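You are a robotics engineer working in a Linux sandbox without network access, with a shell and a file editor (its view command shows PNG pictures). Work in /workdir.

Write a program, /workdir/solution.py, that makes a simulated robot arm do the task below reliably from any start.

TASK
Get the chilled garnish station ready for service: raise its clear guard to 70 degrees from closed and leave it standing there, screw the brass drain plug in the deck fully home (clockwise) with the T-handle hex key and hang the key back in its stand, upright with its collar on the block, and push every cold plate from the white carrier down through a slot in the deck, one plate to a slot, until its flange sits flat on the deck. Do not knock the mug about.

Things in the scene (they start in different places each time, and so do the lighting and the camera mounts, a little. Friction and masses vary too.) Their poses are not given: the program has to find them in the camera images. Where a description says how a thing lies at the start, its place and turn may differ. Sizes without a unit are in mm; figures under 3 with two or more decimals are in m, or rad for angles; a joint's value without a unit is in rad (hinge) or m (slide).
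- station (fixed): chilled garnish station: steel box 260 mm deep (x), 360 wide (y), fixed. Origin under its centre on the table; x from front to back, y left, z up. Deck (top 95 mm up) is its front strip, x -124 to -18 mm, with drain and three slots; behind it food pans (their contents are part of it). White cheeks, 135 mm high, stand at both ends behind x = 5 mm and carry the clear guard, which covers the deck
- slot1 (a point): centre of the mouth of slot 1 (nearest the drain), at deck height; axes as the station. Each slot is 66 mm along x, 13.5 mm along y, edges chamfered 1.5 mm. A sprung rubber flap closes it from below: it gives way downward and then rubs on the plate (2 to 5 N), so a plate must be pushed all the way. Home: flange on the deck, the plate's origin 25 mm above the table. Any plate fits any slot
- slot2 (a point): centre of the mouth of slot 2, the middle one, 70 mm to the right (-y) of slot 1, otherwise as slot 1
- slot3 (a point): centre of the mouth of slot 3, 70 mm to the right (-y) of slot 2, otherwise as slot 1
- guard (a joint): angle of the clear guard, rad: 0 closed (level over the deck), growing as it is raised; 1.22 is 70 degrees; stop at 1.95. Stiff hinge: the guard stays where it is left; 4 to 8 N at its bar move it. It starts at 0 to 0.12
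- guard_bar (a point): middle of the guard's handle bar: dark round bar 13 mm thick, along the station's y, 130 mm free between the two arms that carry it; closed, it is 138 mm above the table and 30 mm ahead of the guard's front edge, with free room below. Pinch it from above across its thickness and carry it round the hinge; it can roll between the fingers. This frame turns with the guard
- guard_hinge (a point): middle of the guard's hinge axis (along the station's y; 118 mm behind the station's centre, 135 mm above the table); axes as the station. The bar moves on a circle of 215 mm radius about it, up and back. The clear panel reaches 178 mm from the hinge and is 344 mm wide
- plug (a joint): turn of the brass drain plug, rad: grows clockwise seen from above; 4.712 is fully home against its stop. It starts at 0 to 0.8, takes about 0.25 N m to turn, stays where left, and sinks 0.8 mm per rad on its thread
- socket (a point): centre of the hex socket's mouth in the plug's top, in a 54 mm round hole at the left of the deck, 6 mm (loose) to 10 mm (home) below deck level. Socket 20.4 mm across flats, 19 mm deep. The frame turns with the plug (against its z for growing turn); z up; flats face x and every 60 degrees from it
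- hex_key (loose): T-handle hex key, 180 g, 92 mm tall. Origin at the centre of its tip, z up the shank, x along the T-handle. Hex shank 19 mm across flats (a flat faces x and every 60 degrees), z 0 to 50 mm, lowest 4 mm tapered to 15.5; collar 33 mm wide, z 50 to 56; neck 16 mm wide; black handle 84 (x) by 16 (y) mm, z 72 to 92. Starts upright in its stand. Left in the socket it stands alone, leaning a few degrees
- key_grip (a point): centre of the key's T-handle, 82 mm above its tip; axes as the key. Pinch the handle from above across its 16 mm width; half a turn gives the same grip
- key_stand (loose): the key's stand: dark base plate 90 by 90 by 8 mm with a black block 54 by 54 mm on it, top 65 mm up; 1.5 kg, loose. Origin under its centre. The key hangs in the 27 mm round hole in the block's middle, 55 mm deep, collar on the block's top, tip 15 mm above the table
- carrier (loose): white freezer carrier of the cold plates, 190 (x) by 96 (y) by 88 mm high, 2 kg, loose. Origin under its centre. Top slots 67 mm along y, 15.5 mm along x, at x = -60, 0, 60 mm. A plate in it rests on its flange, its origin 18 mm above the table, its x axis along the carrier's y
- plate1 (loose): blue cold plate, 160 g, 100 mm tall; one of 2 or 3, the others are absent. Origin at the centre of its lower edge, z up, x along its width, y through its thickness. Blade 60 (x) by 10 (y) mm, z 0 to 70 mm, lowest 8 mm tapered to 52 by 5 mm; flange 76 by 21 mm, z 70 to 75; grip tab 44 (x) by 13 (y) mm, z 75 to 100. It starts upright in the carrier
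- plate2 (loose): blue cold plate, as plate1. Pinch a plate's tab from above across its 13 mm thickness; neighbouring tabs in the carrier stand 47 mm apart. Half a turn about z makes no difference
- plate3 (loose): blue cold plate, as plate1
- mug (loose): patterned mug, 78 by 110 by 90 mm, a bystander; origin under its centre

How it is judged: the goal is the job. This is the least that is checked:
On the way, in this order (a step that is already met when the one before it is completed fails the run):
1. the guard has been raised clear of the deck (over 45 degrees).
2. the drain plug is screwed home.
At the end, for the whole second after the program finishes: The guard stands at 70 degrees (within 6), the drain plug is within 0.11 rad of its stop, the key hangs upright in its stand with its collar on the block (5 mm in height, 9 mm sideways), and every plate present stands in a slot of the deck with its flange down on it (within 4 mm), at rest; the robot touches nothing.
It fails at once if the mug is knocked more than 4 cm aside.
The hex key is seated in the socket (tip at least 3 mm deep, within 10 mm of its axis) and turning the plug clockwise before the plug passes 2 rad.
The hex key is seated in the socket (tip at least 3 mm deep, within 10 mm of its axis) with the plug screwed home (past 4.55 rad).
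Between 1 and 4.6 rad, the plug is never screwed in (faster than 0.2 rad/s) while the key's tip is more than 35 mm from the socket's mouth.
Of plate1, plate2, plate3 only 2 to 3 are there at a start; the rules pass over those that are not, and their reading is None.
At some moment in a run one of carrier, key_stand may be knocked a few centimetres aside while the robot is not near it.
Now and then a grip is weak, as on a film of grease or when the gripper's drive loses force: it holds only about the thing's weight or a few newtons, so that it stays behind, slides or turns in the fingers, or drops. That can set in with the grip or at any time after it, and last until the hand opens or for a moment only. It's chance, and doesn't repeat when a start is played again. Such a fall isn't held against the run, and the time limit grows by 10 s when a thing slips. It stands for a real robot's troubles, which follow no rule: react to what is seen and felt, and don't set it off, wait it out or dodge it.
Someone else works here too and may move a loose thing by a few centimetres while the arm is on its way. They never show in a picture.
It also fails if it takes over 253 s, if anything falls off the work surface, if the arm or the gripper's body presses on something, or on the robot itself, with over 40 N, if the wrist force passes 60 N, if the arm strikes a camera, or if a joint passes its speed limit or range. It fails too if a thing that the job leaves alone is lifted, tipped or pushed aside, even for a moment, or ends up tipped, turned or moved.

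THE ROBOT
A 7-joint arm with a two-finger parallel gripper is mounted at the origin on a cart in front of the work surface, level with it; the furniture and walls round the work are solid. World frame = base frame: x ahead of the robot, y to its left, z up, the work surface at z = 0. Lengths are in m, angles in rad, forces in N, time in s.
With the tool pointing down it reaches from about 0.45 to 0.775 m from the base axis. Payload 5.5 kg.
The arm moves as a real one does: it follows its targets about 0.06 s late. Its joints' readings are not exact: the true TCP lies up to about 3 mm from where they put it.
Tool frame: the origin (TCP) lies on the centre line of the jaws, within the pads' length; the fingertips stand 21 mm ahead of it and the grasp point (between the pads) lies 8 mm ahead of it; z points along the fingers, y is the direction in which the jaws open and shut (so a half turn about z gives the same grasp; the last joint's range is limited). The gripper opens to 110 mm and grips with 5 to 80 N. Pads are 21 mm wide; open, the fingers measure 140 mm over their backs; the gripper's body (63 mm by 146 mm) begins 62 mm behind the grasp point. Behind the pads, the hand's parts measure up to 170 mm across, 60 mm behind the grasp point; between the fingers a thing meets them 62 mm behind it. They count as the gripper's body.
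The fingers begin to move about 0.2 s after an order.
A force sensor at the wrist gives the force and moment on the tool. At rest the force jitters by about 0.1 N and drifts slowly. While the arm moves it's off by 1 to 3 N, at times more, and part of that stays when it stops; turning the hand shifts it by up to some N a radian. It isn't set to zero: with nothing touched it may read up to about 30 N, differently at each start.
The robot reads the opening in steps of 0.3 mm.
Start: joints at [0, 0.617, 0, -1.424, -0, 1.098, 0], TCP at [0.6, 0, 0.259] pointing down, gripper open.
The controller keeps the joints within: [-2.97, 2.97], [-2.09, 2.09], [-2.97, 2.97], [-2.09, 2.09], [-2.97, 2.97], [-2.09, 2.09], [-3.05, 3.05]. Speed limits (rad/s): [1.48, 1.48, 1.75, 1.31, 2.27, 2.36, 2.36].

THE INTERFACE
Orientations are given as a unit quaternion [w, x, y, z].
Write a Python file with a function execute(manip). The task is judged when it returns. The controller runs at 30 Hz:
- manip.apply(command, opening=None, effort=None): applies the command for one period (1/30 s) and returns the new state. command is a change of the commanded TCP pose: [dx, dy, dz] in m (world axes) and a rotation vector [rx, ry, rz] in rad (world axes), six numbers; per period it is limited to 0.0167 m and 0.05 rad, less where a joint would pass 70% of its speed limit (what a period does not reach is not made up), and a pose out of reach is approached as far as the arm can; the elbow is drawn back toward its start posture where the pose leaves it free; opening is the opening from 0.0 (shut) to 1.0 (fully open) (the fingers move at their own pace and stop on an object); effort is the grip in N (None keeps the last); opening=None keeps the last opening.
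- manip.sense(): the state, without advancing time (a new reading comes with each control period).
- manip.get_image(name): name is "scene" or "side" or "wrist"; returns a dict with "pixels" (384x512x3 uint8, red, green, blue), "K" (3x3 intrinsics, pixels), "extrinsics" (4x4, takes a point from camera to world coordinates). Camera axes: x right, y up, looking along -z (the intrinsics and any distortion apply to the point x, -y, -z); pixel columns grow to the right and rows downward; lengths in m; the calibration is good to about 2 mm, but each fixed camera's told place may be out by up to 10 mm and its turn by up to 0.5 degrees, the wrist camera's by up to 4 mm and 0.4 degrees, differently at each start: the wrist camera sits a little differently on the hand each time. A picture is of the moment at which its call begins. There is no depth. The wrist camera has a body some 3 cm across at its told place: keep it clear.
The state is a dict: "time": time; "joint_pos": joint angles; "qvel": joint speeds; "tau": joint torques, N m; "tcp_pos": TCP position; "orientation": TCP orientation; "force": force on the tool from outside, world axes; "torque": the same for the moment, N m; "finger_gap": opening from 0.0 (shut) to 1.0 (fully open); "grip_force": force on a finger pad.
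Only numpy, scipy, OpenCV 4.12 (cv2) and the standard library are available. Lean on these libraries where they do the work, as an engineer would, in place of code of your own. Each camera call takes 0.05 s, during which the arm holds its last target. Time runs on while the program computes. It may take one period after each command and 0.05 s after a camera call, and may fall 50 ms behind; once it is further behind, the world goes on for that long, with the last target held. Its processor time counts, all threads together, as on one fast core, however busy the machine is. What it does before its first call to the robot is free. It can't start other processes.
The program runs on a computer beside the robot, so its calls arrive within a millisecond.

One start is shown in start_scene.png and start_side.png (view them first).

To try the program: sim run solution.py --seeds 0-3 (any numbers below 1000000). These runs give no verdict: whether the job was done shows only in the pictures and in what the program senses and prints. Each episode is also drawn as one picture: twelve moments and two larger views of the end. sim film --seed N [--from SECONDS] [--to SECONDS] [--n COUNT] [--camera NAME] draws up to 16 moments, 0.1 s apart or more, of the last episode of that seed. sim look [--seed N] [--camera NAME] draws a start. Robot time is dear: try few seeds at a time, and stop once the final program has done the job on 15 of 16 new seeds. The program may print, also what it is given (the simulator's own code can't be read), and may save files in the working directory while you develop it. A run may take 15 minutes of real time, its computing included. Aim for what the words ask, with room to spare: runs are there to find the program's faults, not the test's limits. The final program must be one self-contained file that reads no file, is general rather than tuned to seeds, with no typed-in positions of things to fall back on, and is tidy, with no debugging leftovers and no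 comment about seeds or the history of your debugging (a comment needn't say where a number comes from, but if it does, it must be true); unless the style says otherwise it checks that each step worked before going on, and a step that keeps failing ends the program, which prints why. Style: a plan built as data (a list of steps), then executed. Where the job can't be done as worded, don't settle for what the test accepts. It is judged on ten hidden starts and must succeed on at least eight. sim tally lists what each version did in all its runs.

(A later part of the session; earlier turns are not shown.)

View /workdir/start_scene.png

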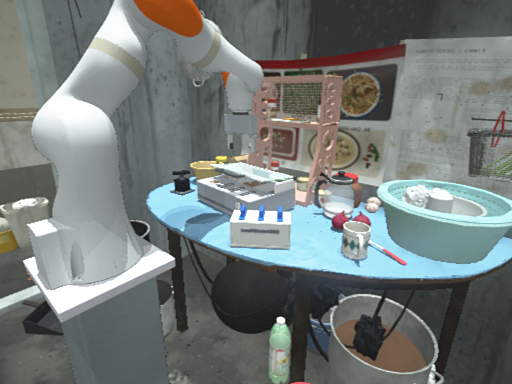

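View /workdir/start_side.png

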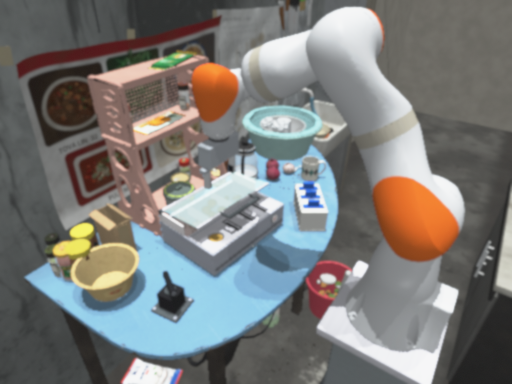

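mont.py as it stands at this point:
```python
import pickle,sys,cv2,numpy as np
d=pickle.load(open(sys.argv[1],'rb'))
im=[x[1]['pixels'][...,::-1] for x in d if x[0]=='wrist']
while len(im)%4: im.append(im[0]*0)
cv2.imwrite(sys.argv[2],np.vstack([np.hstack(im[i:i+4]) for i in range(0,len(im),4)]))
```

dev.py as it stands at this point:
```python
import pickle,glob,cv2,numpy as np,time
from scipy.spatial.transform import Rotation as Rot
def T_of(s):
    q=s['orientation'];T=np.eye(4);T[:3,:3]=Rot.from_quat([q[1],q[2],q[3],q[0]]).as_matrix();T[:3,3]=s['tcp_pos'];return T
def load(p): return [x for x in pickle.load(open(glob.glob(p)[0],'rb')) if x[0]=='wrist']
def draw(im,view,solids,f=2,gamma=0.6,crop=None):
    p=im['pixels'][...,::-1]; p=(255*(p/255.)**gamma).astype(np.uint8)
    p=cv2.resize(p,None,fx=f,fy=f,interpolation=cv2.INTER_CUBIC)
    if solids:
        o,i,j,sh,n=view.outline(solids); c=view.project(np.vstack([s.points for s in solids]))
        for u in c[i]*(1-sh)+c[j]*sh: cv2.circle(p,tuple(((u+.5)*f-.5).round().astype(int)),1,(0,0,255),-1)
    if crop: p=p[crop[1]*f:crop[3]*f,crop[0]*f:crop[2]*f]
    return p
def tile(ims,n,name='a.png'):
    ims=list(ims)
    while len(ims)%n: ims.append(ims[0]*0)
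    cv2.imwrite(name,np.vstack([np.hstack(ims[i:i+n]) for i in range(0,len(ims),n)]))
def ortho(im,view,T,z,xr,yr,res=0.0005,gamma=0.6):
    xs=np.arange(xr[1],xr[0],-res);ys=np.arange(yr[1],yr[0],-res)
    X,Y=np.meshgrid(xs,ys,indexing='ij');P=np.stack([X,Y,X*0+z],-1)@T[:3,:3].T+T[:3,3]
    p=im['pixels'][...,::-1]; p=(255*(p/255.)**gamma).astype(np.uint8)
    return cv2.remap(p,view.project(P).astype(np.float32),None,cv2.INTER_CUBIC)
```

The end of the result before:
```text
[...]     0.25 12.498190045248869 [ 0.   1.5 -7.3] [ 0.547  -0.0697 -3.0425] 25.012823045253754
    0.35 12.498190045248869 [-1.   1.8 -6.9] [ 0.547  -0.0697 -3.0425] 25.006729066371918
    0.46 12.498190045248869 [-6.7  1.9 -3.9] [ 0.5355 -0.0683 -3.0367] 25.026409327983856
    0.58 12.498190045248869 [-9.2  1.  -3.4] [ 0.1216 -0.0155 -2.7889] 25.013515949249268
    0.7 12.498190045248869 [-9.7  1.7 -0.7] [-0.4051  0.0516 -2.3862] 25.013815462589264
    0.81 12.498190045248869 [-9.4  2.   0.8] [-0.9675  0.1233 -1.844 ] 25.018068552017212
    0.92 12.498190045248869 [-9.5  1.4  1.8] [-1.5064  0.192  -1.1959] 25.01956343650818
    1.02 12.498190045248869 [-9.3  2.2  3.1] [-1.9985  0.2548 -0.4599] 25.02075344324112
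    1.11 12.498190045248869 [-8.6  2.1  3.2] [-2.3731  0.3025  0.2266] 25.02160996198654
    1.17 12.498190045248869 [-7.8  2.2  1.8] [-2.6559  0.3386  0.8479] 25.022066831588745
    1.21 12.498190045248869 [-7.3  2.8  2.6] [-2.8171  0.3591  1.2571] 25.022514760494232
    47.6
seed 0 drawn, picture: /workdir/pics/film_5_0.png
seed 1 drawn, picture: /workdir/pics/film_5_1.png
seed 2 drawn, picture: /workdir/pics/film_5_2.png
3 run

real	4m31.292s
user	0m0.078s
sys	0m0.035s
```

```bash
cd /workdir; python3 mont.py data/r_18095*.pkl a.png; python3 mont.py data/r_6007*.pkl b.png;python3 mont.py data/r_17029*.pkl c.png
```

View /workdir/a.png

View /workdir/b.png

View /workdir/c.png

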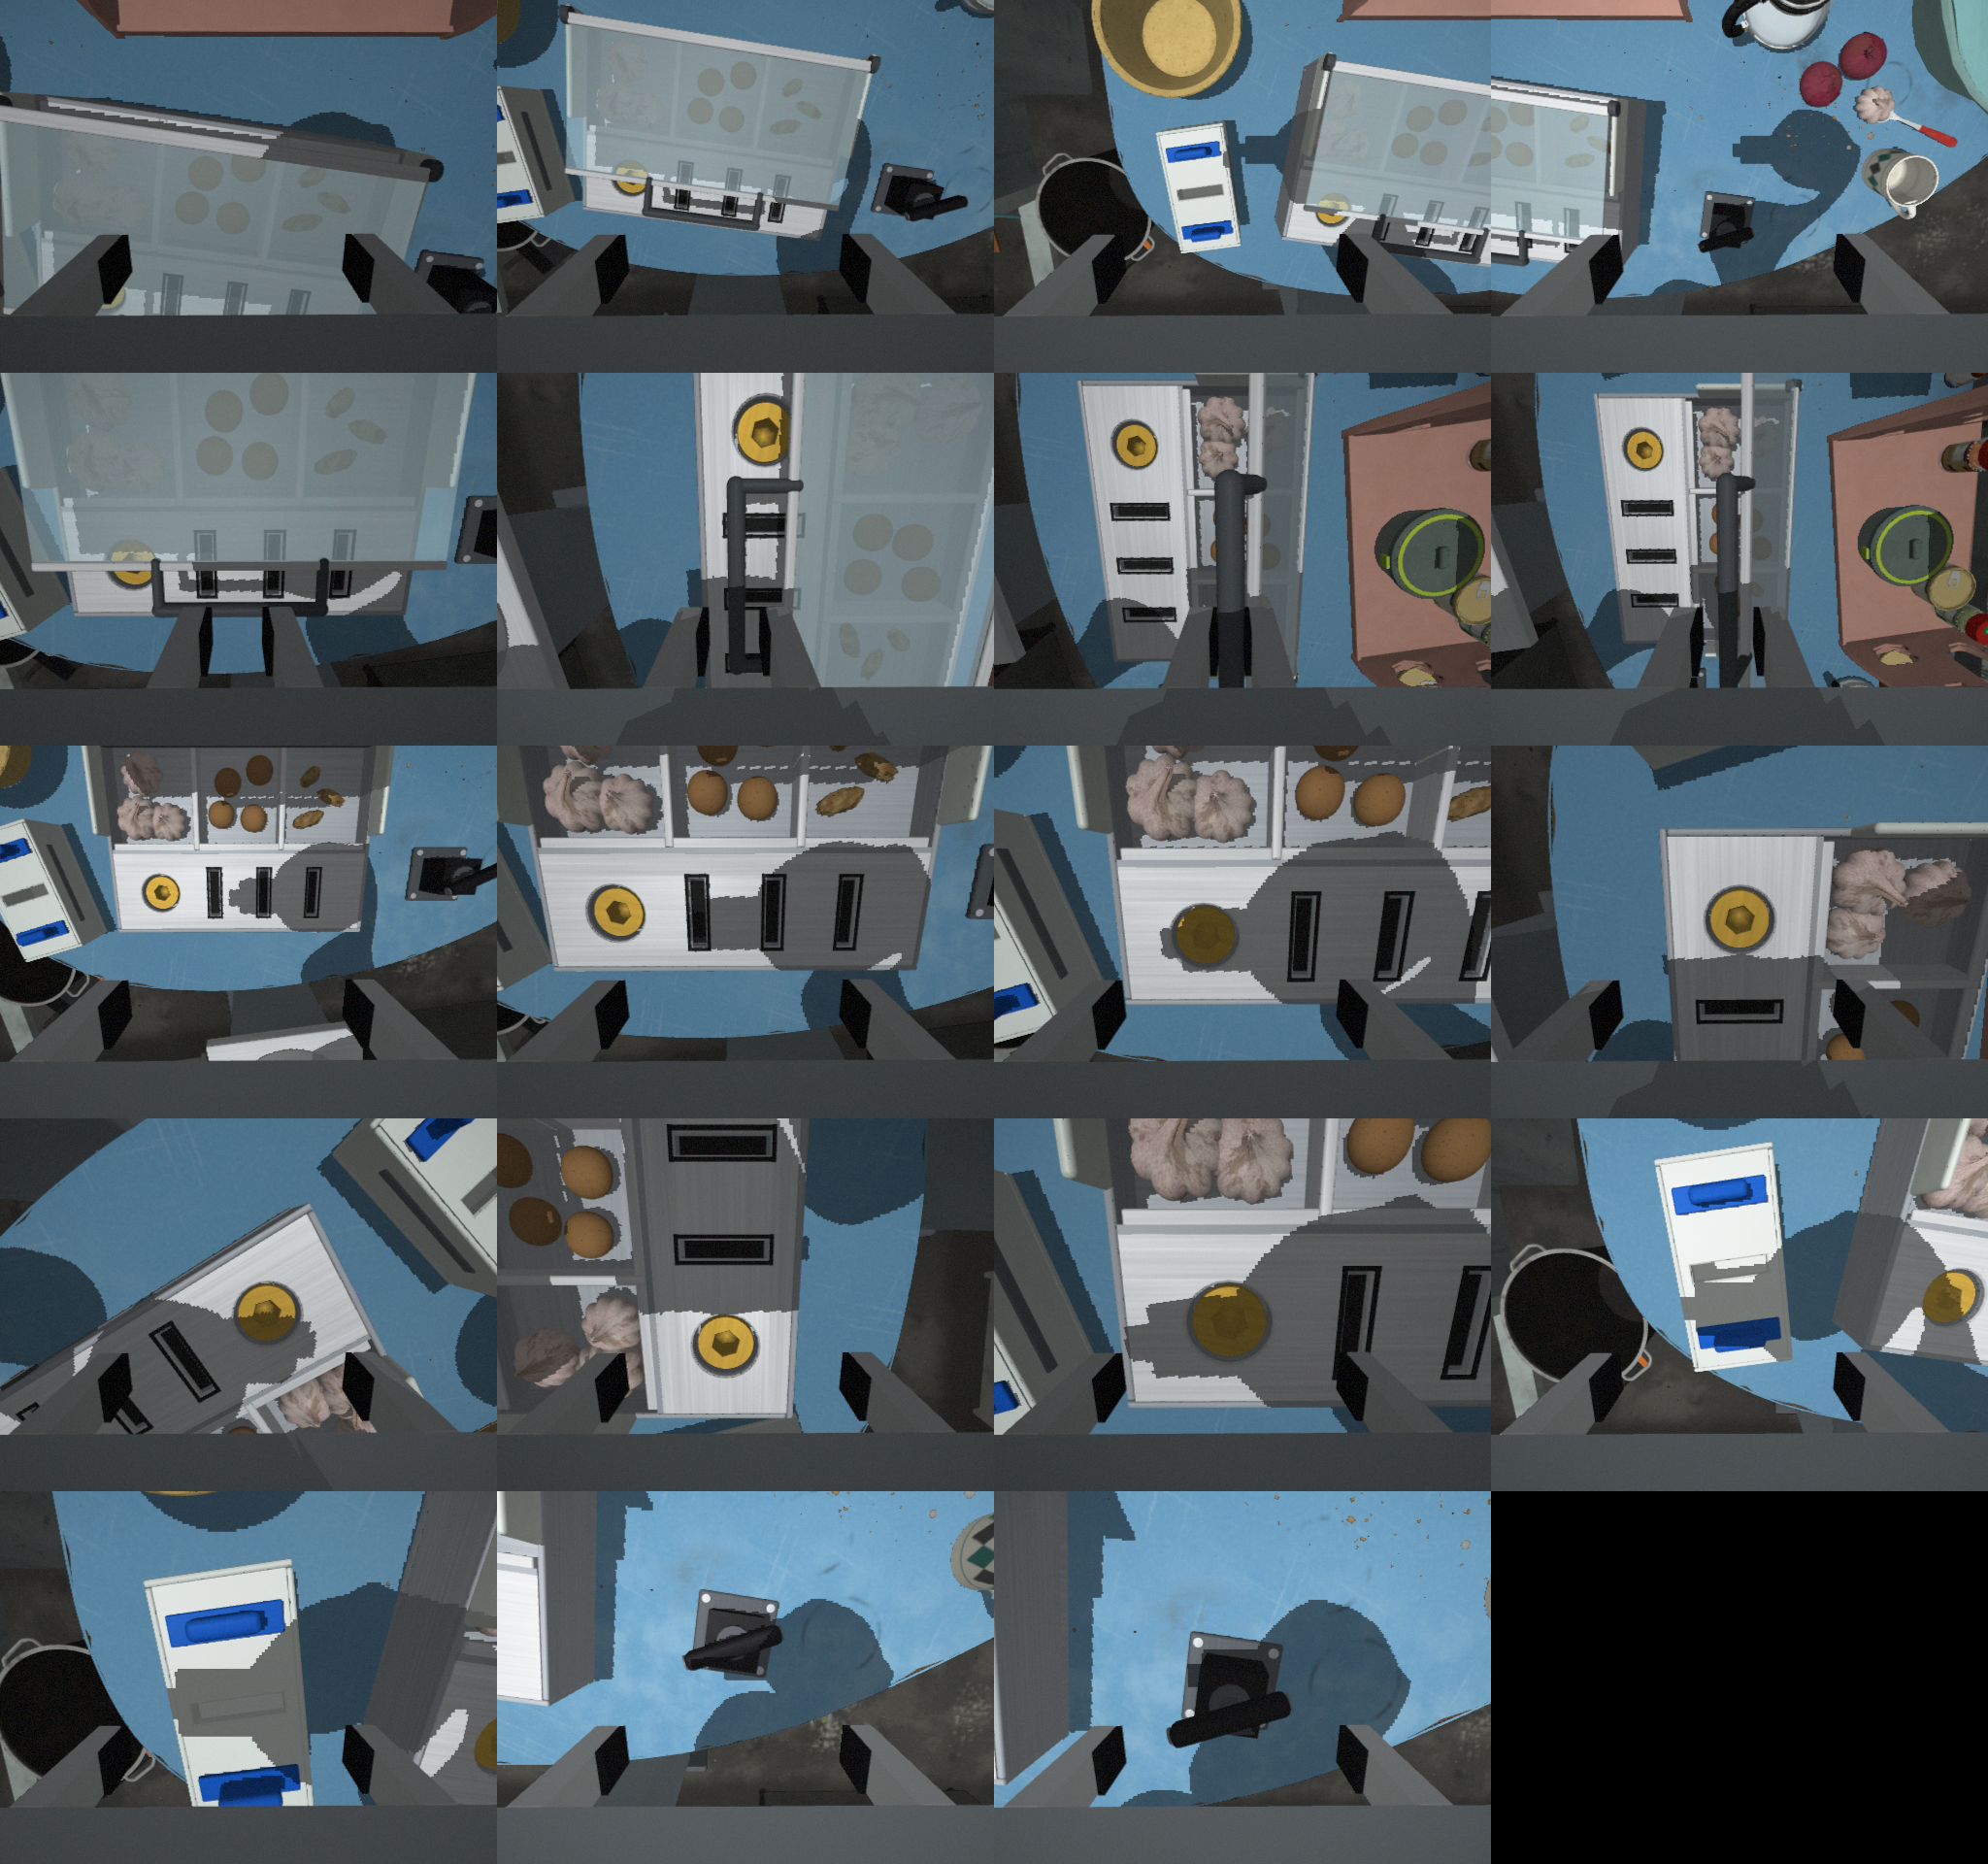

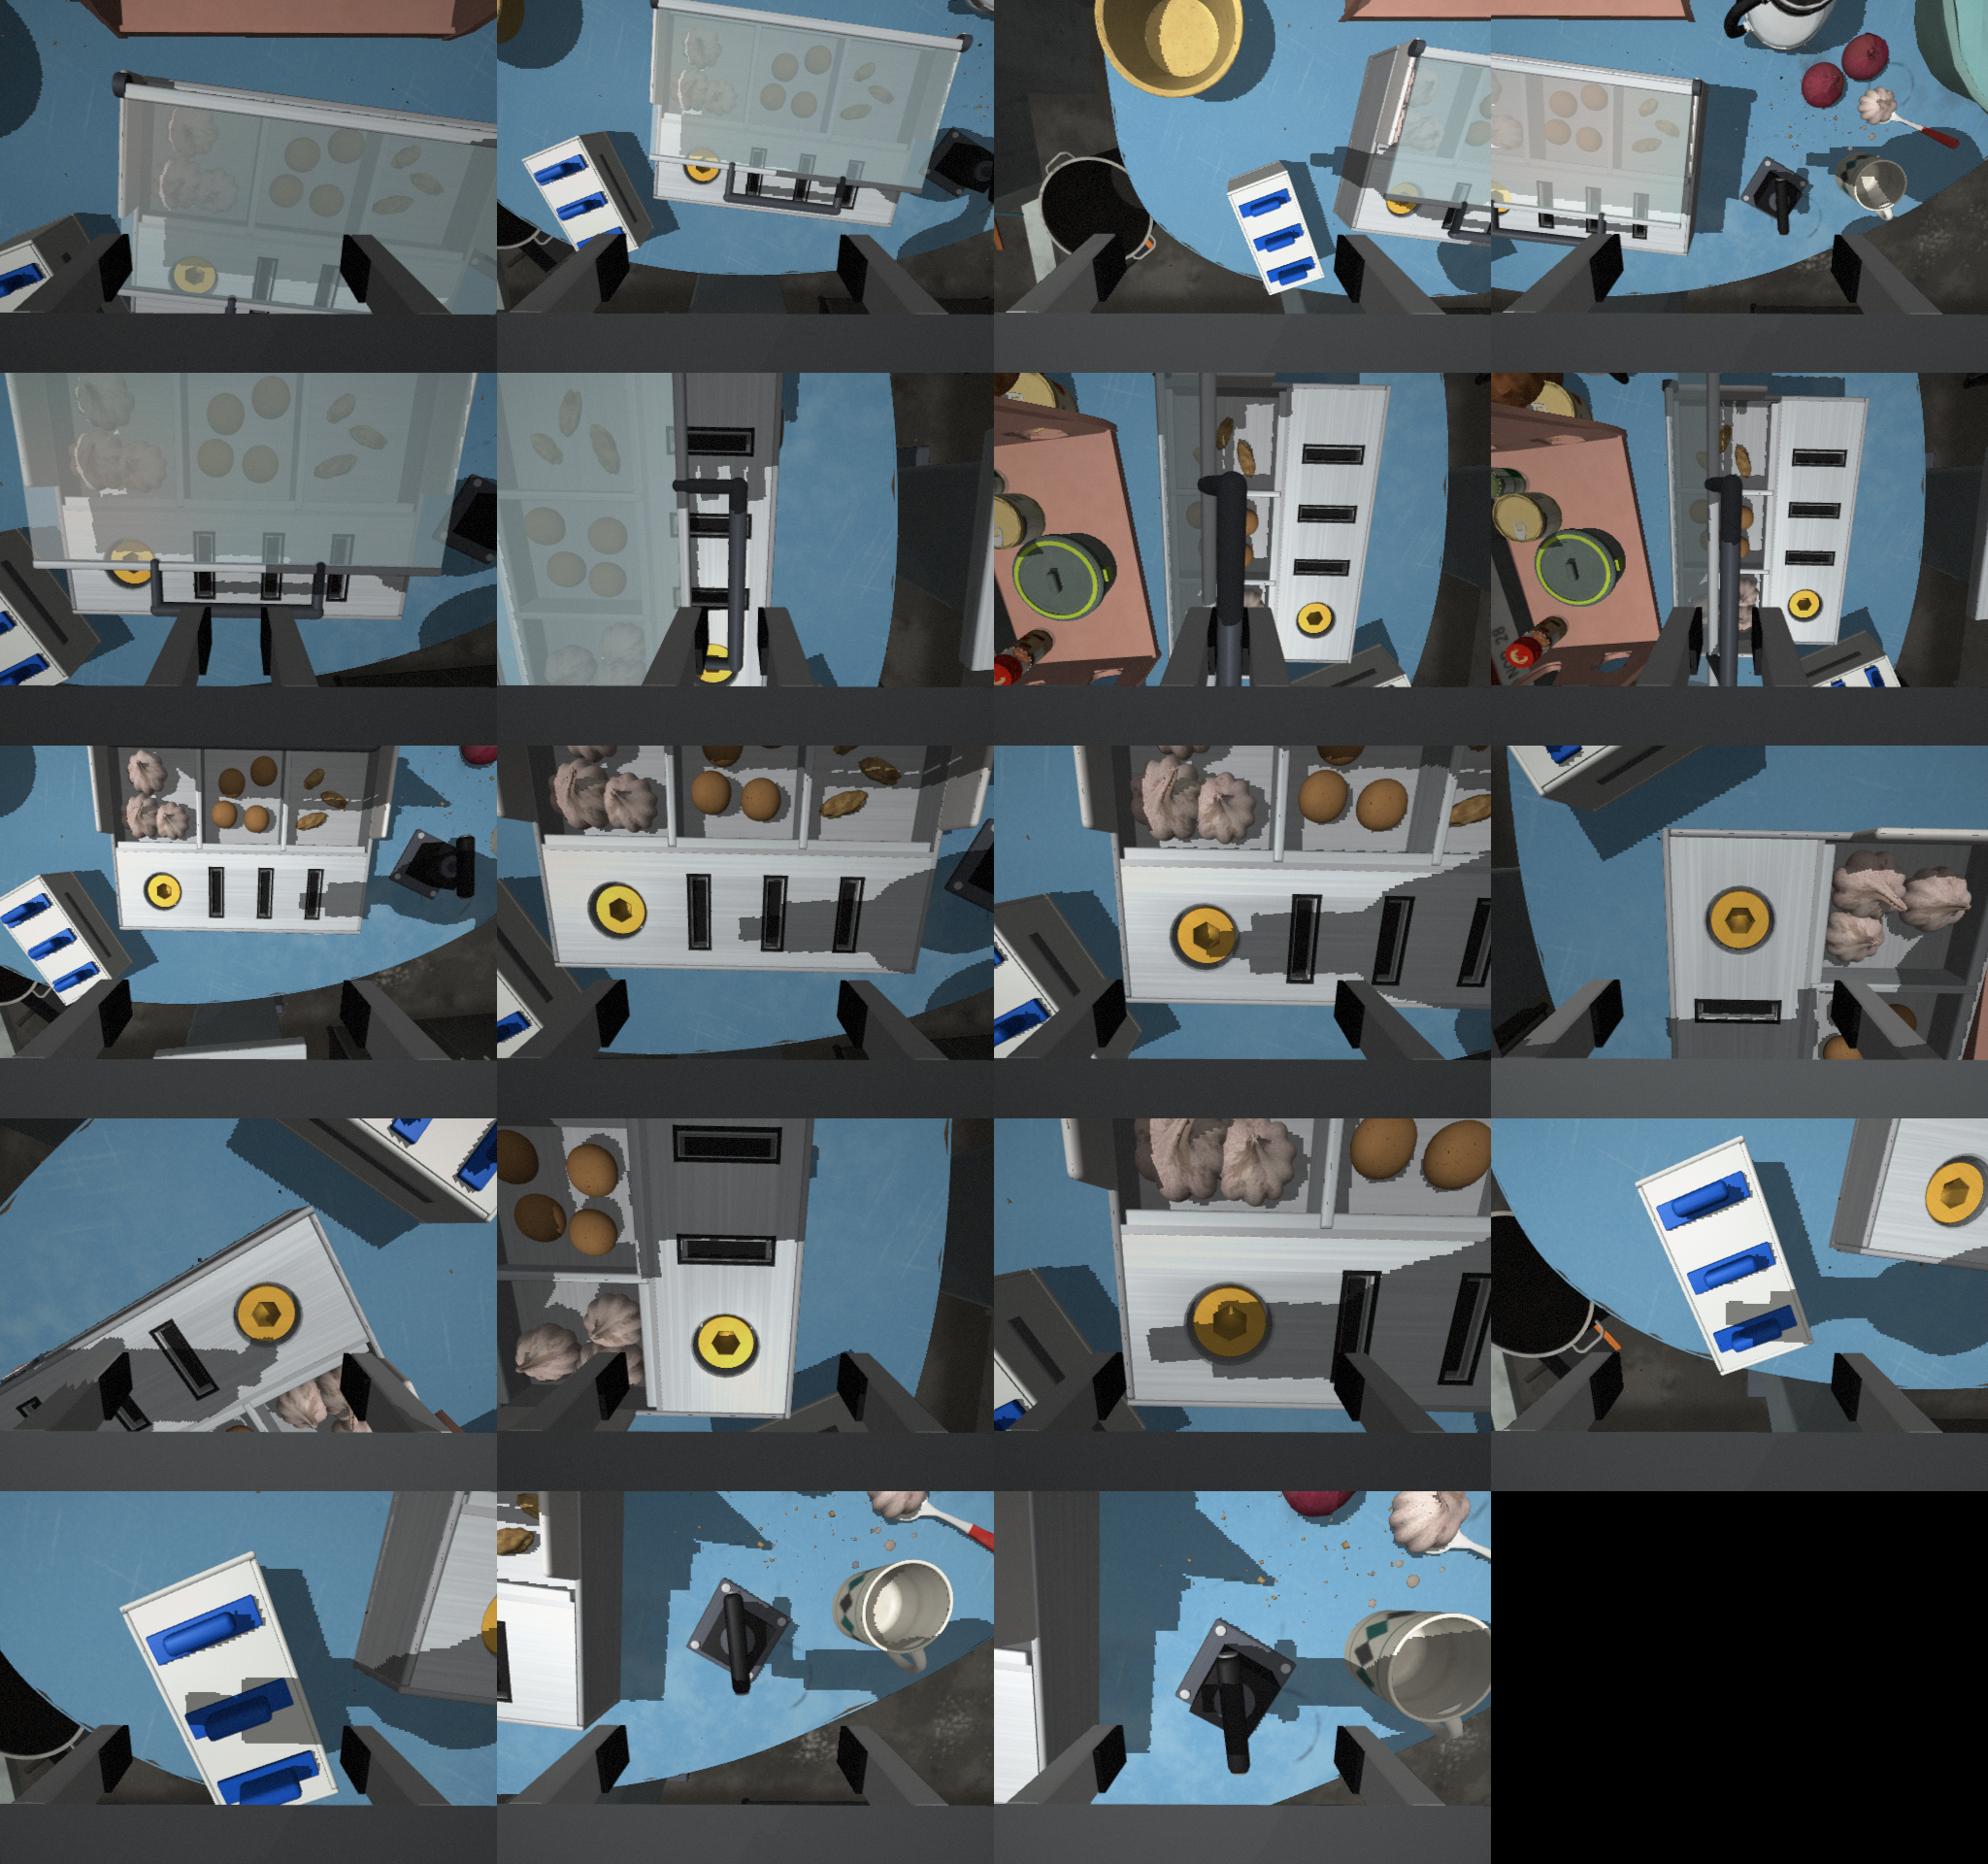

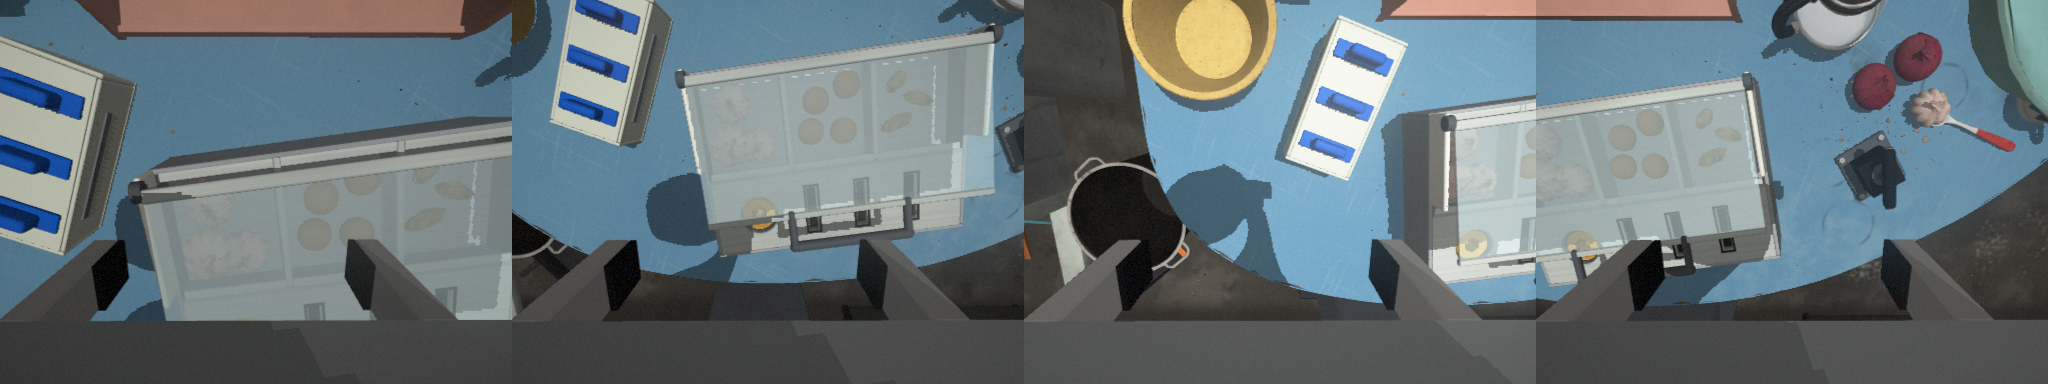

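```bash
cd /workdir; cat > t3.py <<'E'
from dev import *
for f in('a_vision','b_models','c_arm'): exec(open(f'src/{f}.py').read())
np.set_printoptions(precision=4,suppress=True,linewidth=150)
def views(p,held=()):
    d=load(p)
    class M:
        k=0
        def sense(s): return d[s.k][2]
        def get_image(s,n): return d[s.k][1]
    m=M();a=Arm(m);a.calibrate_camera();V=[]
    for m.k in range(len(d)): V.append(a.look()); V[-1].im=d[m.k][1]; V[-1].hand=a.hand; V[-1].gap=a.gap
    return V
E
cat > t4.py <<'E'
from t3 import *
V=views('data/r_17029*.pkl')
for (k,u,v) in((2,320,104),(2,300,97),(2,200,150),(2,150,200),(3,352,180),(3,335,165),(3,305,168)): print(V[k].im['pixels'][v,u],{c:round(float(x[v,u]),2) for c,x in V[k].channels.items()})
ims=[]
for p,c in(('data/r_18095*.pkl',[ 0.5288,  0.032 , -0.1461]),('data/r_6007*.pkl',[ 0.5488, -0.0698, -0.1268])):
    V=views(p)
    for k in range(6,15):
        v=V[k]
        f=fit_outline([v],lambda p:placed(upright(*p),STATION),c+[0],[.005,.005,.02,.003]);S=upright(*f.params)
        g=fit_outline([v],lambda p:placed(S@frame((*p,0)),[PLUG_TOP]),[0,0],[.003]*2)
        hx=lambda p:placed(S@upright(DECK_X+p[0],SOCKET_Y+p[1],-p[2],.089),[Solid(prism(10.2/np.cos(np.pi/6),[0],6,np.pi/6),'light',0)])
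        h=max((fit_outline([v],hx,[0,0,a],[.001,.001,.2],reaches=(3,2,2),faint=.02) for a in np.arange(0,1,.26)),key=lambda f:f.support)
        print(k,moved(S,(DECK_X,SOCKET_Y,0))*1e3,f.params[2],round(f.support,2),g.params*1e3,h.params*[1e3,1e3,1],round(h.support,2))
        if k>10:
            u=v.project(moved(S,(DECK_X,SOCKET_Y,.089))).astype(int);ims.append(draw(v.im,v,hx(h.params)+placed(S,[PLUG_TOP]),5,crop=(u[0]-50,u[1]-50,u[0]+50,u[1]+50)))
tile(ims,4)
E
python3 t4.py
```

View /workdir/a.png

```text
[ 92 133 219] {'light': 0.83, 'tint': 0.74, 'blue': 0.5, 'brass': -0.74}
[ 98 152 240] {'light': 0.85, 'tint': 0.8, 'blue': 0.5, 'brass': -0.8}
[124 172 202] {'light': 1.0, 'tint': 0.44, 'blue': 0.17, 'brass': -0.44}
[ 67  96 111] {'light': 1.13, 'tint': 0.41, 'blue': 0.15, 'brass': -0.41}
[33 43 51] {'light': 0.81, 'tint': 0.26, 'blue': 0.11, 'brass': -0.26}
[33 42 50] {'light': 0.92, 'tint': 0.28, 'blue': 0.12, 'brass': -0.28}
[76 86 93] {'light': 0.81, 'tint': 0.17, 'blue': 0.08, 'brass': -0.17}
6 [475.2605 149.989    1.3003] -0.1479113857803405 0.69 [0.0636 1.1525] [0.1016 0.9535 0.2222] 1.0
7 [477.8383 150.179    8.4801] -0.14749197109911408 0.67 [-0.8967 -0.1522] [-0.6584 -0.2985  0.0884] 1.0
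8 [474.4253 151.6107   0.0323] -0.1459885849160862 0.83 [0.172  0.9967] [0.0983 0.5836 0.1262] 1.0
9 [474.8425 151.0176  -1.0281] -0.14642619109088667 0.86 [0.1576 0.8856] [0.0027 0.8417 0.262 ] 1.0
10 [475.5318 150.4482  -0.7446] -0.14747070583156394 0.85 [0.3535 1.1137] [-0.3656  1.1409  0.1618] 0.8
11 [474.9921 150.5979  -1.2562] -0.14703717530205138 0.62 [-0.1006  1.1251] [0.0375 0.7317 0.2653] 1.0
12 [473.7398 149.9268   0.6843] -0.14650503766175865 0.71 [0.1499 1.733 ] [0.5727 1.4339 0.1975] 0.97
13 [475.7929 150.1821  -0.8285] -0.14802769938774582 0.92 [-0.1831  0.7312] [-0.1567  0.8734  0.2504] 1.0
14 [475.9607 150.1374  -0.6317] -0.14907182871898214 0.79 [0.3274 1.3969] [-0.6506  1.1918  0.2777] 0.82
6 [492.7383  48.8415   1.5469] -0.12382757318208261 0.7 [0.0894 0.6339] [0.0278 0.5472 0.4262] 1.0
7 [495.1367  49.2391   8.3381] -0.12289367935576578 0.66 [-0.8613 -2.715 ] [-0.3834 -0.7372  0.0127] 0.67
8 [492.0542  47.8025   0.4821] -0.1260536682014345 0.82 [0.0934 1.0133] [0.0038 0.4039 0.4079] 1.0
9 [492.4911  48.1157  -0.6514] -0.12625787962592694 0.86 [0.1035 0.7853] [-0.0881  0.6807  0.4524] 1.0
10 [492.8977  47.977   -0.2687] -0.12742461707854655 0.86 [0.1068 1.4245] [-0.0857  1.2768  0.5035] 1.0
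11 [493.366   48.7628   1.1603] -0.12450156323461778 0.65 [-0.7207  1.7531] [-0.6239  1.3638  0.4511] 1.0
12 [491.4836  48.9923   0.5371] -0.12454148266145927 0.72 [0.1503 1.5104] [0.4922 1.2217 0.4698] 1.0
13 [492.1577  48.5376  -1.005 ] -0.12514151977367927 0.91 [-0.093   0.8332] [-0.0208  0.8523  0.4515] 1.0
14 [493.2758  47.9521  -0.2445] -0.12731988836083122 0.7 [0.2266 1.556 ] [-0.4737  1.3982  0.5076] 0.86
```

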